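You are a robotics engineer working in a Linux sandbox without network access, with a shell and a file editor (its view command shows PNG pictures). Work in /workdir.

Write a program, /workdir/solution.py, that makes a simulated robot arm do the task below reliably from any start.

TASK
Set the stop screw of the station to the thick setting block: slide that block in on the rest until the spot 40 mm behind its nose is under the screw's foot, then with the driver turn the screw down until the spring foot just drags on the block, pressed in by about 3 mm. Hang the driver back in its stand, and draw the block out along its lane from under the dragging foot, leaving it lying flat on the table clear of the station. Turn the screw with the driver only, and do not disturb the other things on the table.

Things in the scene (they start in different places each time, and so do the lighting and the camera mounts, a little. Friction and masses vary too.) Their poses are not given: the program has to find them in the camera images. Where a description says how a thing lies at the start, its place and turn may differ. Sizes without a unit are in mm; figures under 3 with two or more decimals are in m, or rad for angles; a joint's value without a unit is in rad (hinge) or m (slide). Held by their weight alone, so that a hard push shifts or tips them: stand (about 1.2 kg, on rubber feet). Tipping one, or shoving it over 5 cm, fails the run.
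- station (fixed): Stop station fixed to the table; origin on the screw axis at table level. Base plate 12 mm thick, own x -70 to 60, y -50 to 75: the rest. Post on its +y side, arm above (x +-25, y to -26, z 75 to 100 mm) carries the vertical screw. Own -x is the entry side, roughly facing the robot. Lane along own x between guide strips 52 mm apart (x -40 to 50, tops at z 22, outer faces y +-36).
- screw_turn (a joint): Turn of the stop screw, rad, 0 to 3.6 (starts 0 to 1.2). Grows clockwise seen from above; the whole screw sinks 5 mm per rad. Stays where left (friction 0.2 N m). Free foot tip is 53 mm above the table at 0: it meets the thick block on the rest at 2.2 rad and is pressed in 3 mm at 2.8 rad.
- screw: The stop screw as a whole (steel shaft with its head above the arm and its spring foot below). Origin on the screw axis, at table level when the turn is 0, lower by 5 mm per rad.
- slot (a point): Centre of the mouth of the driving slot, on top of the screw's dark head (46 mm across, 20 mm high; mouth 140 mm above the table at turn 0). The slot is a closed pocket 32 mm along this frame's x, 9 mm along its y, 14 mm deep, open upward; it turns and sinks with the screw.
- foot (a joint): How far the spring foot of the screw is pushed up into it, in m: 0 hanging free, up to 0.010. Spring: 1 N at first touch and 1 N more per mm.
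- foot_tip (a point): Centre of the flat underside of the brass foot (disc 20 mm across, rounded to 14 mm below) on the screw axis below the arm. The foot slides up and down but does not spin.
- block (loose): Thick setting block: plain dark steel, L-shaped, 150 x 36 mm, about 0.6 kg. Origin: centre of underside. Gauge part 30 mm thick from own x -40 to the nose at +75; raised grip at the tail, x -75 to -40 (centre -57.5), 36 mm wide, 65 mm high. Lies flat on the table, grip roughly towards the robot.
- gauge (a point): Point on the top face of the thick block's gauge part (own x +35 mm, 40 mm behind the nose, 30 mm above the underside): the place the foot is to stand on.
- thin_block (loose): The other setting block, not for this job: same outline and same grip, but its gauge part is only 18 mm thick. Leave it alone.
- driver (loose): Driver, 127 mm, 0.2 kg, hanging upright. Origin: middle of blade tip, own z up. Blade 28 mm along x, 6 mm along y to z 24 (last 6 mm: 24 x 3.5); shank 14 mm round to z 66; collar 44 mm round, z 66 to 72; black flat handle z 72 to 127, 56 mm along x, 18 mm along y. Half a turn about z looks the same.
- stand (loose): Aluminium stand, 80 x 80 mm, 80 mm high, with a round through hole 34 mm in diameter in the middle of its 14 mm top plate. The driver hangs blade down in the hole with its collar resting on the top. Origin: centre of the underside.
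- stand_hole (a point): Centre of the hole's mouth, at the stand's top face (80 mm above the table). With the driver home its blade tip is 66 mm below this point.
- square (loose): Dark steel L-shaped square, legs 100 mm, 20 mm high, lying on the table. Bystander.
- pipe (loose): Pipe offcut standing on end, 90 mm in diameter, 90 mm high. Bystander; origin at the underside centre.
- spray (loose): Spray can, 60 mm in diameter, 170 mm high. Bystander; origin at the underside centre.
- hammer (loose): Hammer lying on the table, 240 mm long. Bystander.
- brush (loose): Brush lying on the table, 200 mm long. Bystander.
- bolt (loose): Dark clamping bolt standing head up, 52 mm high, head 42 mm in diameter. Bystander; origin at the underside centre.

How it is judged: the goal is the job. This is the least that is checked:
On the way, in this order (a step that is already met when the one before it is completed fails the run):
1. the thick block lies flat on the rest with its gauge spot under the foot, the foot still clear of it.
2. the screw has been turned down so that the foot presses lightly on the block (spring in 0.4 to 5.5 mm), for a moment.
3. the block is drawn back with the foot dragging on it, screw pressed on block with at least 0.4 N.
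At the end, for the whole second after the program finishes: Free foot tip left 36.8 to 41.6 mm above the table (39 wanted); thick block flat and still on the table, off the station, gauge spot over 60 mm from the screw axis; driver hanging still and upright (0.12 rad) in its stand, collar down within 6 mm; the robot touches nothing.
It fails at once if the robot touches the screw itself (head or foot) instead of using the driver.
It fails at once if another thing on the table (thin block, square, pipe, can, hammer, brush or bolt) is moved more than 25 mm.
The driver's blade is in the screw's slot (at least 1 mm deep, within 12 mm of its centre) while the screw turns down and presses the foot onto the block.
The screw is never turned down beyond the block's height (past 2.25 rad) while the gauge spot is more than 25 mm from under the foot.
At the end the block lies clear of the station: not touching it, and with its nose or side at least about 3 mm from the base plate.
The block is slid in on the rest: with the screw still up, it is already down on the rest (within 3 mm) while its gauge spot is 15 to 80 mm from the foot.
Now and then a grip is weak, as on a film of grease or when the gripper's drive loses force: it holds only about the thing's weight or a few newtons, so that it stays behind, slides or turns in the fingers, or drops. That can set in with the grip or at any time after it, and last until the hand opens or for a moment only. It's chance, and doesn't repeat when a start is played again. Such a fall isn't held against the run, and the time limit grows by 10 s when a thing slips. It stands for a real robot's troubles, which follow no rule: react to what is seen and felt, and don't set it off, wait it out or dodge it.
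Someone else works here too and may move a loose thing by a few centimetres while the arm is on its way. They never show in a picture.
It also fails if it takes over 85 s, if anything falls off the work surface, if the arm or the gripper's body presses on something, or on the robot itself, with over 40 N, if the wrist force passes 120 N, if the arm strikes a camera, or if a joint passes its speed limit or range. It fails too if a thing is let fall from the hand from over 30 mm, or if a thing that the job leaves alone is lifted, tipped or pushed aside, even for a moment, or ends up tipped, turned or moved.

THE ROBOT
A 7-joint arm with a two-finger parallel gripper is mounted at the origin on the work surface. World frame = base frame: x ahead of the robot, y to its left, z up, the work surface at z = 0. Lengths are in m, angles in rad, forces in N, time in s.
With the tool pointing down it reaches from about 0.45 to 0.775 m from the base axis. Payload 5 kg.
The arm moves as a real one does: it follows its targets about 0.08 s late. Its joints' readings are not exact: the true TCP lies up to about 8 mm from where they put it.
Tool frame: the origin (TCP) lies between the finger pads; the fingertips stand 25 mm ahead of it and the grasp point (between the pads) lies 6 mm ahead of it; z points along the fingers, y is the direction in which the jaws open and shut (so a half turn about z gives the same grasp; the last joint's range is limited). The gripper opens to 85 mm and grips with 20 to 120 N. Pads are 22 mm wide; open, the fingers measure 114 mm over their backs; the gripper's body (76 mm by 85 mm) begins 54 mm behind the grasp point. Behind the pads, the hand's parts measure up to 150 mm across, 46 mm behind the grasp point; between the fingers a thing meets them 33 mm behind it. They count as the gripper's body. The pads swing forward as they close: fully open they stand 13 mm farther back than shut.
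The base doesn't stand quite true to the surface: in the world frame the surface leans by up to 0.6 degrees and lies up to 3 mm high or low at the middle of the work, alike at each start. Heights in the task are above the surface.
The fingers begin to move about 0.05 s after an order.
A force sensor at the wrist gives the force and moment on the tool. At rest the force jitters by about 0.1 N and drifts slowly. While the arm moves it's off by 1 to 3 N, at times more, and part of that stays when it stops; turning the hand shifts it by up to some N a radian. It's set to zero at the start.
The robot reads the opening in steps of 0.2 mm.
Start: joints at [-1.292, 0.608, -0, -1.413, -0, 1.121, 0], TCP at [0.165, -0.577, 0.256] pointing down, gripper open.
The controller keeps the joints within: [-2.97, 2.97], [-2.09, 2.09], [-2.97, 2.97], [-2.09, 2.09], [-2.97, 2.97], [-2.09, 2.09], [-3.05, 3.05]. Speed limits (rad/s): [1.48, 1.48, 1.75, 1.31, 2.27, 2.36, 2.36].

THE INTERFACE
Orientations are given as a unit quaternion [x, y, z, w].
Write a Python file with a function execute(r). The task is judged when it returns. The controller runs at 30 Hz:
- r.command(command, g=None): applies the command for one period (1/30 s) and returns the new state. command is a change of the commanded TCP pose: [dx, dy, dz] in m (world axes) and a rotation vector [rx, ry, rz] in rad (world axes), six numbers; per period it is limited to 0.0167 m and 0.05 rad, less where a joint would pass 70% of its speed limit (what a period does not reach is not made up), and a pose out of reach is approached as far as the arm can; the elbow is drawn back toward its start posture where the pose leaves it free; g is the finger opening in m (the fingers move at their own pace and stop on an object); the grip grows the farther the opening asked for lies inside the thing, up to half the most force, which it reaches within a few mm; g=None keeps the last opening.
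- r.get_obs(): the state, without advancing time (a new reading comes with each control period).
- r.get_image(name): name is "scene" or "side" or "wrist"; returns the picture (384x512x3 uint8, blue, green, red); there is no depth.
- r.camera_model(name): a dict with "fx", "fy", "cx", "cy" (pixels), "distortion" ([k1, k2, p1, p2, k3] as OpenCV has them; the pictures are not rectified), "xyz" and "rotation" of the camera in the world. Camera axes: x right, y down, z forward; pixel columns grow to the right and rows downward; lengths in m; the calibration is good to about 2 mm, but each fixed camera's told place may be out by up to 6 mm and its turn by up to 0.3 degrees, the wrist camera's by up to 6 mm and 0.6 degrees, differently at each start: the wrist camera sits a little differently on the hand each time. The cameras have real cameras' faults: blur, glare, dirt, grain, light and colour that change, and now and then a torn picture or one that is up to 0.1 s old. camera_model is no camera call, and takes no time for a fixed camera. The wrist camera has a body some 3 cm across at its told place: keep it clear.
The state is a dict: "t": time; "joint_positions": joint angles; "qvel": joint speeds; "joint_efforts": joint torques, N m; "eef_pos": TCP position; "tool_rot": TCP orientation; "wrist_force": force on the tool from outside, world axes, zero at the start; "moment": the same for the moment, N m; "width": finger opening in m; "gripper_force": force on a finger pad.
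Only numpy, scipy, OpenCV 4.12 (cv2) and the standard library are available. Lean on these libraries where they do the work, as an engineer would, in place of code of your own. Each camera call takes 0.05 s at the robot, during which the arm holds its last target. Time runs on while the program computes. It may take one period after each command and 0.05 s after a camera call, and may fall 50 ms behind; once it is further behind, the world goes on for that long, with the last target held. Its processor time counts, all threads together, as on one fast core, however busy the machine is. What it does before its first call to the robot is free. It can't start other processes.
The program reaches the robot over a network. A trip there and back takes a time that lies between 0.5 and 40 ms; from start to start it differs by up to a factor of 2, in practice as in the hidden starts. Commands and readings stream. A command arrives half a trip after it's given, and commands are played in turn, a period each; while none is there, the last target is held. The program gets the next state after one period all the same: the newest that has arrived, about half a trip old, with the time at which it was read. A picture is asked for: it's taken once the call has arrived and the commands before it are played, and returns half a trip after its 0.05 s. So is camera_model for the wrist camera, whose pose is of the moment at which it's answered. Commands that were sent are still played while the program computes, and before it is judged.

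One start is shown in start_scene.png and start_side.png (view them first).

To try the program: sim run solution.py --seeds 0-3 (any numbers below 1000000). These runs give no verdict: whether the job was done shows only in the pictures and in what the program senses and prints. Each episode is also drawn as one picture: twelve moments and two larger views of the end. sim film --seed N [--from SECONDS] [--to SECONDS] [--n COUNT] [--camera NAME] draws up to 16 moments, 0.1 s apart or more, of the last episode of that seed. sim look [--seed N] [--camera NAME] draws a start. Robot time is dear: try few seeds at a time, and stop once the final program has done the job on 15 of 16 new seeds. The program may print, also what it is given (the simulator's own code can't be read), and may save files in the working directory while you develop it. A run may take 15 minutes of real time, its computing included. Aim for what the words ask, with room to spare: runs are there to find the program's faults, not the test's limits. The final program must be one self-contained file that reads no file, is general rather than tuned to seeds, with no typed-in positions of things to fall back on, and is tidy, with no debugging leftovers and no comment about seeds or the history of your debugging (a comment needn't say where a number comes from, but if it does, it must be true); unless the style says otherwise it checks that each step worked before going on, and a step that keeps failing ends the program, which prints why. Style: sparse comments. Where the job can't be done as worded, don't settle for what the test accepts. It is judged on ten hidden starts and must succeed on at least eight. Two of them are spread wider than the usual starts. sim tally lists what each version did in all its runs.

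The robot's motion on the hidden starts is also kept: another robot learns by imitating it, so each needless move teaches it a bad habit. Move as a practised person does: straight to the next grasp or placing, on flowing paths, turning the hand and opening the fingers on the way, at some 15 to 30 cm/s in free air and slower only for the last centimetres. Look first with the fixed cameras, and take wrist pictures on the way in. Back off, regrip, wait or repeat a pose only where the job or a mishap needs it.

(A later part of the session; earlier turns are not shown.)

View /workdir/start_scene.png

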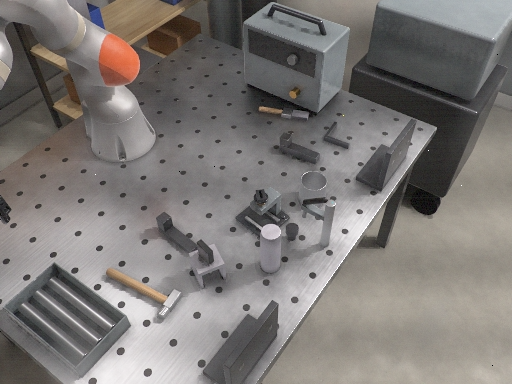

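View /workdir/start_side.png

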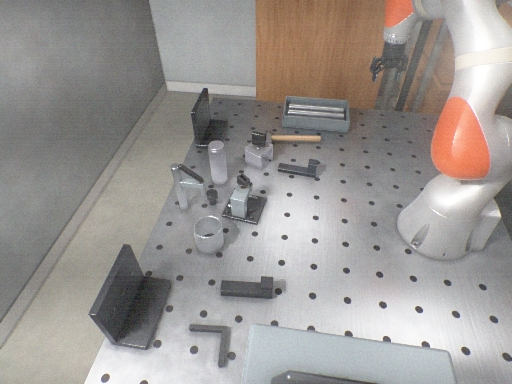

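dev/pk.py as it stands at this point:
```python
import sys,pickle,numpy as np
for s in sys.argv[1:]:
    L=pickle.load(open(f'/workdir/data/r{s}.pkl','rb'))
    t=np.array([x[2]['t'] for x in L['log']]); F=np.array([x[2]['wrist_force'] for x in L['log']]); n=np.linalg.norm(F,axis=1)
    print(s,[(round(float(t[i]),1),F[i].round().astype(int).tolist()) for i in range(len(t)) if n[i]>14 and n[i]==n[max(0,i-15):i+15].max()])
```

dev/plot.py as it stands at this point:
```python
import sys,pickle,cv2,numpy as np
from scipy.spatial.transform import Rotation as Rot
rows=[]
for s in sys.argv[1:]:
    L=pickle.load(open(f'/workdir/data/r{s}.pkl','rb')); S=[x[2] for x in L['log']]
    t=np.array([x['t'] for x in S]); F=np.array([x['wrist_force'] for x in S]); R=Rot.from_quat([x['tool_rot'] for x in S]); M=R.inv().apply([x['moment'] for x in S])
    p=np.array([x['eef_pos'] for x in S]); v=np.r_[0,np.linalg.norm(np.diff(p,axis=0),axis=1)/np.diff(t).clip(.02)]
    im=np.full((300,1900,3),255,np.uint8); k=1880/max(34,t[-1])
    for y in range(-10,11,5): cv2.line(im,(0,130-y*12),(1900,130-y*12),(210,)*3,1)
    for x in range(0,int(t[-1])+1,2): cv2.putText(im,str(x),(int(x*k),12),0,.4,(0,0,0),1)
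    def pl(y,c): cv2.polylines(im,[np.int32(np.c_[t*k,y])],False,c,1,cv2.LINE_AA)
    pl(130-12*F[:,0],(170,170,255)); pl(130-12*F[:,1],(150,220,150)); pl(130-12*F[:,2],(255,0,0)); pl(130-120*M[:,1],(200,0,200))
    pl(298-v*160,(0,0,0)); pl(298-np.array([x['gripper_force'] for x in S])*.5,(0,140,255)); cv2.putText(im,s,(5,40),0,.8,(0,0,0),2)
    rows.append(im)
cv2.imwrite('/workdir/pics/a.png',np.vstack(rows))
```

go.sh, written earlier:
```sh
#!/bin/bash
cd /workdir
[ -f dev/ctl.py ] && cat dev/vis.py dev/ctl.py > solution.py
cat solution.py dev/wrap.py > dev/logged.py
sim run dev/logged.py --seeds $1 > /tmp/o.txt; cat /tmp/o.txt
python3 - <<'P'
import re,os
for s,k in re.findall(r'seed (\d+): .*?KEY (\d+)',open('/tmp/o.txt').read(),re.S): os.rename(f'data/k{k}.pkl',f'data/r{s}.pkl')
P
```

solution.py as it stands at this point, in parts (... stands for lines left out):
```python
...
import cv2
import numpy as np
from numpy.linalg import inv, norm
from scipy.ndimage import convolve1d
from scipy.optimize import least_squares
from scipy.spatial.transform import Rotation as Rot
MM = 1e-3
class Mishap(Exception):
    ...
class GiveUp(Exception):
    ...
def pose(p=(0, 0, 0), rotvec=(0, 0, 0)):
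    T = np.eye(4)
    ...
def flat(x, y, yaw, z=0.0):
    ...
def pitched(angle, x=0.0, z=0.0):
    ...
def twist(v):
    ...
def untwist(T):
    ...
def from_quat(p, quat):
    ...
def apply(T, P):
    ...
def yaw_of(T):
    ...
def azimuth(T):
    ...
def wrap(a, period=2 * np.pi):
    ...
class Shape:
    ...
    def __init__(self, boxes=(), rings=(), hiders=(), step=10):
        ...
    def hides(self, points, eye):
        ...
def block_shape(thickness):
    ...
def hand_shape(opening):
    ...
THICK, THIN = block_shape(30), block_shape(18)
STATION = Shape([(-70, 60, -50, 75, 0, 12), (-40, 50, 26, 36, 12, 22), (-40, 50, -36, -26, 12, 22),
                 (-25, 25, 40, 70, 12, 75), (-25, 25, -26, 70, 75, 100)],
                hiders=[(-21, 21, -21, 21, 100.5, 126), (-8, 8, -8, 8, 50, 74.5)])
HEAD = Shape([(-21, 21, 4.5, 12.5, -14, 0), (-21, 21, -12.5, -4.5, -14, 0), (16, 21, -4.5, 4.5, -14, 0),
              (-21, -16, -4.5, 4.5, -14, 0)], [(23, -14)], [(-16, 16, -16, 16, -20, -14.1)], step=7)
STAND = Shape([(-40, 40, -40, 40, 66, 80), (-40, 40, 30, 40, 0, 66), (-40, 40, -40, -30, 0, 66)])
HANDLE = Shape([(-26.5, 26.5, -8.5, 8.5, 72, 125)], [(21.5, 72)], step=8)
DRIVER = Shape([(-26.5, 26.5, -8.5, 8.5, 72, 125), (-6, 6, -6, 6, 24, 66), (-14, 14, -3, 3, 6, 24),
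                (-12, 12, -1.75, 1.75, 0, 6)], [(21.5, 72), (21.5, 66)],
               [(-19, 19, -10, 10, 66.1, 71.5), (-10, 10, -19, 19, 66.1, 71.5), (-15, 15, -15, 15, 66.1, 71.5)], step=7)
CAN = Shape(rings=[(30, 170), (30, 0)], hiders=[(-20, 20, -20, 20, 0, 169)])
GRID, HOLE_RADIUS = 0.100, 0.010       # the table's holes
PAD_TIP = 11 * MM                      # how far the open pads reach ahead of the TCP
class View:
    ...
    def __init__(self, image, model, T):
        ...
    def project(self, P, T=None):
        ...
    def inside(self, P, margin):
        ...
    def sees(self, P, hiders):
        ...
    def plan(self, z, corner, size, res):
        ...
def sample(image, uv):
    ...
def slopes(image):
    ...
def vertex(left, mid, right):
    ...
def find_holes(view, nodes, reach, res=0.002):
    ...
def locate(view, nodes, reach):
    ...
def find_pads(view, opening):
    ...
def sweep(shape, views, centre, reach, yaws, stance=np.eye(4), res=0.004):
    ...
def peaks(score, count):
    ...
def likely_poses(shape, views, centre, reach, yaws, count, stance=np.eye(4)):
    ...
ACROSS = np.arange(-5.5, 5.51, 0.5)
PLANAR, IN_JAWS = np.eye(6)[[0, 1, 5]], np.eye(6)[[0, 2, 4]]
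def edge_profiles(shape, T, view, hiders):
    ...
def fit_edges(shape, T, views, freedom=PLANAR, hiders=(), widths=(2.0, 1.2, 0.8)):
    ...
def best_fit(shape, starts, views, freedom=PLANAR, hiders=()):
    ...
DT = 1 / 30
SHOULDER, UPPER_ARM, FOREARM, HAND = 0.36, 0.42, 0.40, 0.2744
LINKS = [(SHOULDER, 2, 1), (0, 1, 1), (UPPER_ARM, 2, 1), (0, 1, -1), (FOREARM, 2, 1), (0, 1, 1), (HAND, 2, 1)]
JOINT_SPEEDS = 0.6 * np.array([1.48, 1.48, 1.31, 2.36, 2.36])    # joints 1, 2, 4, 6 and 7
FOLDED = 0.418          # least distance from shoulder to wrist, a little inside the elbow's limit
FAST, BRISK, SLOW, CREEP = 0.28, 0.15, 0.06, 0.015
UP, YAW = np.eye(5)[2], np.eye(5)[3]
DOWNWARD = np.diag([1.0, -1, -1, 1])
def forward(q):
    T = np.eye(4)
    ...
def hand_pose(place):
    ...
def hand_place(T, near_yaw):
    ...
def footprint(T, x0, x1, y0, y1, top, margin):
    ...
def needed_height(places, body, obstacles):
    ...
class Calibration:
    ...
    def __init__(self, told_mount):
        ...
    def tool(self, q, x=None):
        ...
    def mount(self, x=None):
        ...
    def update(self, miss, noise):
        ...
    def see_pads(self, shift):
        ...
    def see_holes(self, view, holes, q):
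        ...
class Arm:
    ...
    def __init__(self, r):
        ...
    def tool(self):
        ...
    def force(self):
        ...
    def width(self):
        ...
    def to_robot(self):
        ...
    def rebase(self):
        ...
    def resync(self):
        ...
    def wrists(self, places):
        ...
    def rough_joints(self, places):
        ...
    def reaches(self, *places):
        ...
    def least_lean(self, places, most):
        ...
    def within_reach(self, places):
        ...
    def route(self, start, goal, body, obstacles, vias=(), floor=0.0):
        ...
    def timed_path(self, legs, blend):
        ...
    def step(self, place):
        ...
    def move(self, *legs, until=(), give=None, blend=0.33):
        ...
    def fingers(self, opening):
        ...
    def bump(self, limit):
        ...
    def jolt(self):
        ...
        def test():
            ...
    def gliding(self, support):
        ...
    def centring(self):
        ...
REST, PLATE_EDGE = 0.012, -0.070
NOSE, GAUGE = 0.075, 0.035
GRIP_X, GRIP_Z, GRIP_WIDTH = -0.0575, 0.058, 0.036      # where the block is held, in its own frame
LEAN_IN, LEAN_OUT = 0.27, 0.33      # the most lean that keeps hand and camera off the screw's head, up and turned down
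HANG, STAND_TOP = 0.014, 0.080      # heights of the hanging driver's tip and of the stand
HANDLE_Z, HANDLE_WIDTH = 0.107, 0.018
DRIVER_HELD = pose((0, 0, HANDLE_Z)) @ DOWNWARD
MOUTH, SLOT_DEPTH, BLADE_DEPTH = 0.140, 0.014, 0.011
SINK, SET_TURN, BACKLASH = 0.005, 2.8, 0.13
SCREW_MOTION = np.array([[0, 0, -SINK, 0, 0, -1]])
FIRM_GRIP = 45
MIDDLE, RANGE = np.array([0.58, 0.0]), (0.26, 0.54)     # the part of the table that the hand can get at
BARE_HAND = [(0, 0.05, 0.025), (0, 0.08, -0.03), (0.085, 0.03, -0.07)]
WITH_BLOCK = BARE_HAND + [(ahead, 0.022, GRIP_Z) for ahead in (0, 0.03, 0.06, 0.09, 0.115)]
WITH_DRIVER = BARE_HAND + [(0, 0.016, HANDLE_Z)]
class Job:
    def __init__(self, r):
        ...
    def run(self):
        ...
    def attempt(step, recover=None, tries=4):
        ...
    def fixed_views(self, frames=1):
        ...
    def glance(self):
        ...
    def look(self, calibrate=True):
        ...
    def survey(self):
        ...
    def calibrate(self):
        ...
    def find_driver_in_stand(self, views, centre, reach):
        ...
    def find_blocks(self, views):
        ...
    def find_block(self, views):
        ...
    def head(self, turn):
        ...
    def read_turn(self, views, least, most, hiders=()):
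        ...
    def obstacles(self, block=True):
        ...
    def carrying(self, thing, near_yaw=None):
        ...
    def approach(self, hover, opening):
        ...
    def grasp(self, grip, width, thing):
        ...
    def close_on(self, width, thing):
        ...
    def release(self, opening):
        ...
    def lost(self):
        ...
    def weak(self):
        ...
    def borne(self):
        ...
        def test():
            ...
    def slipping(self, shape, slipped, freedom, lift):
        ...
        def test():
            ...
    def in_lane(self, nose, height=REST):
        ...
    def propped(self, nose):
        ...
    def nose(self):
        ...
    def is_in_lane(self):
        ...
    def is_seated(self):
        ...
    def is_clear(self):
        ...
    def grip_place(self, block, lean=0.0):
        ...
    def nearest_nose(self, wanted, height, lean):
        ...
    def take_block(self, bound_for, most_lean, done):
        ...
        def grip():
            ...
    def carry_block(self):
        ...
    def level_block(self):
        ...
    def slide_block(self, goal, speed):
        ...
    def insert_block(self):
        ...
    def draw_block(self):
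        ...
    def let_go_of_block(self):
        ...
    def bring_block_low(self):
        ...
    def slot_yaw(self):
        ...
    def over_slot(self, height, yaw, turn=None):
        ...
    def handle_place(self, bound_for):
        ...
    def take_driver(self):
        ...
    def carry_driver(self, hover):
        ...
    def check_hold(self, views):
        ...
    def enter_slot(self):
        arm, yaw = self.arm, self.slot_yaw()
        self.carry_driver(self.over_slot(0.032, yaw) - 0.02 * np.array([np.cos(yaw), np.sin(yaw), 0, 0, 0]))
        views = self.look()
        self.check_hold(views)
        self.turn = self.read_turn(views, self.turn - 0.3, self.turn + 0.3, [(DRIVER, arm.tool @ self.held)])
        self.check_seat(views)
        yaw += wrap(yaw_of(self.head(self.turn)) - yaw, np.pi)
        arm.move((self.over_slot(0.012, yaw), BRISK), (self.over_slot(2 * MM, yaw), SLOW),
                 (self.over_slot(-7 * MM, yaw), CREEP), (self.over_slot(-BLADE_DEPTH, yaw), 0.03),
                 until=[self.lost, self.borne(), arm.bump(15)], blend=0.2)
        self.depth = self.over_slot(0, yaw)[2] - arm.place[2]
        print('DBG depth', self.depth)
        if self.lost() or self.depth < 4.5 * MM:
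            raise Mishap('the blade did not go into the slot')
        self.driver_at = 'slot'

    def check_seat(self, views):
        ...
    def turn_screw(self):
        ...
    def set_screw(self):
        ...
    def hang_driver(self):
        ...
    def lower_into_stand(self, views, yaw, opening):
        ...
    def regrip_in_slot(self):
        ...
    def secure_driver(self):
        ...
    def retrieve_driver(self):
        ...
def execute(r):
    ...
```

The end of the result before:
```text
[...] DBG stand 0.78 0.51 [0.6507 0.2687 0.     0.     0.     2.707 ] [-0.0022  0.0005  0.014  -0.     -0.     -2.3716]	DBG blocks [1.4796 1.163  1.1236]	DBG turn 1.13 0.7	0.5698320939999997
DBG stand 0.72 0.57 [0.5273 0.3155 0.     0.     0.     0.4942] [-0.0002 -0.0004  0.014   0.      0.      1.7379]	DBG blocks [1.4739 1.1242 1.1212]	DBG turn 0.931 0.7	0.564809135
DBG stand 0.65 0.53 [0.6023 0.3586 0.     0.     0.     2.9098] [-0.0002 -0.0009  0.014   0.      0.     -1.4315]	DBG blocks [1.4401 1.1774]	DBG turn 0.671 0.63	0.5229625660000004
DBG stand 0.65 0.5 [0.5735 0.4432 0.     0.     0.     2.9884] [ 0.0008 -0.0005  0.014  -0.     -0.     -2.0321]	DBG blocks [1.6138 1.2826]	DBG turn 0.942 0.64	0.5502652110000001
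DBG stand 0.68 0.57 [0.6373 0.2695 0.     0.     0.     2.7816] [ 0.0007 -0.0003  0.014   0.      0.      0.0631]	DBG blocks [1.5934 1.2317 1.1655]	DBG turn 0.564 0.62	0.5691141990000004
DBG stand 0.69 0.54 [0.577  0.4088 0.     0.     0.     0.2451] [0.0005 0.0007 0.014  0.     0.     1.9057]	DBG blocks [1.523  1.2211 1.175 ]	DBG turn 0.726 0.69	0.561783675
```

```bash
cd /workdir/dev; sed -i 's/views, self.turn - 0.3, self.turn + 0.3,/views, -0.1, self.turn + 0.3,/' ../solution.py; ./go.sh 1,2,6; python3 pk.py 1 2 6; python3 plot.py 1 2 6
```

View /workdir/pics/a.png

```text
seed 1: ran (28.93 s, 0.98 s of it while the program computed)
  peaks (forces smoothed over 0.04 s; joint_speed as a share of its limit): {'wrist_N': 11.66, 'joint_speed': 0.6}
  printed:
      0.5 DBG stand 0.71 0.57 [ 0.648  -0.2885  0.      0.      0.      2.7687] [ 0.0002 -0.0003  0.014  -0.     -0.     -1.7405]
      0.7 DBG blocks [1.5342 1.1302 1.116 ]
      0.7 DBG turn 0.638 0.69
      3.1 DBG block [0.74] [-0.3051  0.0024  0.      0.      0.     -0.6469]
      4.7 DBG glance [0.59 0.58 0.53 0.45 0.5 ] 0.7
      7.5 DBG block [0.67 0.3 ] [ 0.7521 -0.0816  0.      0.      0.     -7.402 ]
      9.7 DBG stand 0.68 0.57 [ 0.6482 -0.288   0.      0.      0.      2.7696] [-0.0008  0.0008  0.014  -0.     -0.     -1.7551]
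     11.4 DBG glance [0.57 0.52 0.43 0.38] 0.2
     13.6 DBG hold 0.54 [  1.7545   0.1969 -17.8044]
     13.6 DBG turn 0.615 0.7
     13.7 DBG block [0.75 0.37] [-0.7716 -0.5011  0.      0.      0.      7.5556]
     15.0 DBG depth 0.010999999999999982
     17.2 DBG turn 2.813 0.58
     17.9 DBG glance [0.67 0.64 0.58 0.53] 0.2
     19.6 DBG hold 0.63 [1.181  0.7534 4.3762]
     19.6 DBG empty stand 0.55 [ 0.5173  0.0989  0.      0.      0.     -5.6214]
     21.2 DBG hung 0.0006000000000000033
     21.5 DBG stand 0.49 0.48 [ 0.6477 -0.29    0.      0.      0.      2.7833] [-0.0071  0.0023  0.014  -0.     -0.     -2.0978]
     23.6 DBG block [0.73 0.33] [0.0501 0.17   0.     0.     0.     0.6795]
     27.0 DBG block [0.32 0.73] [-0.282   0.311   0.      0.      0.      2.8009]
    KEY 1232923
seed 2: ran (29.57 s, 0.91 s of it while the program computed)
  peaks (forces smoothed over 0.04 s; joint_speed as a share of its limit): {'wrist_N': 53.77, 'joint_speed': 0.59}; upsets: ['block was moved 19 mm at 2.5 s']
  printed:
      0.6 DBG stand 0.69 0.52 [0.5436 0.428  0.     0.     0.     0.4608] [-0.0004  0.0003  0.014   0.      0.      2.6363]
      0.7 DBG blocks [1.54   1.1974 1.1877]
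      0.7 DBG turn 0.461 0.7
      3.2 DBG block [0.76] [17.6104 -3.9998  0.      0.      0.      1.7909]
      4.8 DBG glance [0.44 0.56 0.47 0.36 0.35] 7.9
      4.8 insert_block: the block slipped or met something on the way
      6.8 DBG block [0.75 0.72] [ 0.8191 -0.83    0.      0.      0.      5.814 ]
      8.4 DBG glance [0.69 0.54 0.36 0.34 0.3 ] 0.3
     11.7 DBG block [0.63 0.3 ] [0.2043 0.1176 0.     0.     0.     2.1229]
     13.8 DBG stand 0.64 0.53 [0.5435 0.4274 0.     0.     0.     0.4656] [ 0.0005 -0.0005  0.014   0.      0.      2.5979]
     15.4 DBG glance [0.49 0.48 0.39 0.32] 0.3
     18.6 DBG hold 0.53 [-1.2156 -0.0927 16.4152]
     18.6 DBG turn 0.401 0.67
     18.7 DBG block [0.69 0.35] [ 0.3037  0.1764  0.      0.      0.     16.7259]
     20.0 DBG depth 0.01100000000000001
     22.4 DBG turn 2.81 0.59
     23.1 DBG glance [0.68 0.65 0.53 0.45] 0.0
     24.9 DBG hold 0.54 [-0.5079  0.1449 -6.8548]
     25.0 DBG empty stand 0.57 [-0.0954  0.0739  0.      0.      0.      0.9201]
     26.5 DBG hung 0.0006000000000000033
     26.8 DBG stand 0.34 0.51 [0.5436 0.4274 0.     0.     0.     0.4652] [0.0115 0.004  0.014  0.     0.     1.5596]
     26.8 hang_driver: the driver is not seen hanging
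     28.3 Stopped: the driver fell
    KEY 1249494
seed 6: ran (34.41 s, 0.98 s of it while the program computed)
  peaks (forces smoothed over 0.04 s; joint_speed as a share of its limit): {'wrist_N': 55.85, 'joint_speed': 0.58}
  printed:
      0.6 DBG stand 0.78 0.52 [0.6509 0.2685 0.     0.     0.     2.7102] [-0.0021  0.0004  0.014  -0.     -0.     -2.3634]
      0.7 DBG blocks [1.4669 1.1496 1.1242]
      0.7 DBG turn 1.129 0.7
      4.8 DBG block [0.7] [-0.5024  0.4147  0.      0.      0.      1.0772]
      6.4 DBG glance [0.4  0.41 0.49 0.5  0.5 ] 16.2
      6.5 insert_block: the block slipped or met something on the way
      8.7 DBG block [0.72 0.7 ] [ 0.6412  1.0724  0.      0.      0.     10.1825]
     10.3 DBG glance [0.65 0.57 0.47 0.44 0.32] 1.7
     13.8 DBG block [0.59 0.33] [  1.0672  -0.4615   0.       0.       0.     -12.937 ]
     15.7 DBG stand 0.68 0.55 [0.653  0.2717 0.     0.     0.     2.6348] [-0.0011  0.0002  0.014  -0.     -0.     -2.3546]
     17.4 DBG glance [0.39 0.35 0.35 0.28] 0.3
     19.8 DBG hold 0.68 [-0.6429  0.6005 17.975 ]
     19.8 DBG turn 1.105 0.57
     19.9 DBG block [0.64 0.35] [ -0.7398  -0.8914   0.       0.       0.     -10.4511]
     21.2 DBG depth 0.01100000000000001
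     23.1 DBG turn 2.819 0.57
     23.7 DBG glance [0.51 0.48 0.43 0.38] 0.2
     25.3 DBG hold 0.52 [-0.3378  0.1507 12.9778]
     25.4 DBG empty stand 0.51 [-0.1367  0.1604  0.      0.      0.     18.9212]
     26.9 DBG hung 0.0006000000000000033
     27.2 DBG stand 0.47 0.46 [0.6535 0.2714 0.     0.     0.     2.6459] [ 0.     -0.0006  0.014  -0.     -0.     -2.5511]
     29.1 DBG block [0.63 0.34] [0.4871 0.335  0.     0.     0.     9.3129]
     32.5 DBG block [0.35 0.69] [-0.3756  0.867   0.      0.      0.     13.6568]
    KEY 1231864
seed 1 drawn, picture: /workdir/pics/film_27_1.png
seed 2 drawn, picture: /workdir/pics/film_27_2.png
seed 6 drawn, picture: /workdir/pics/film_27_6.png
3 run
1 []
2 [(5.6, [-11, 4, 63])]
6 [(7.2, [-13, -3, 75])]
```

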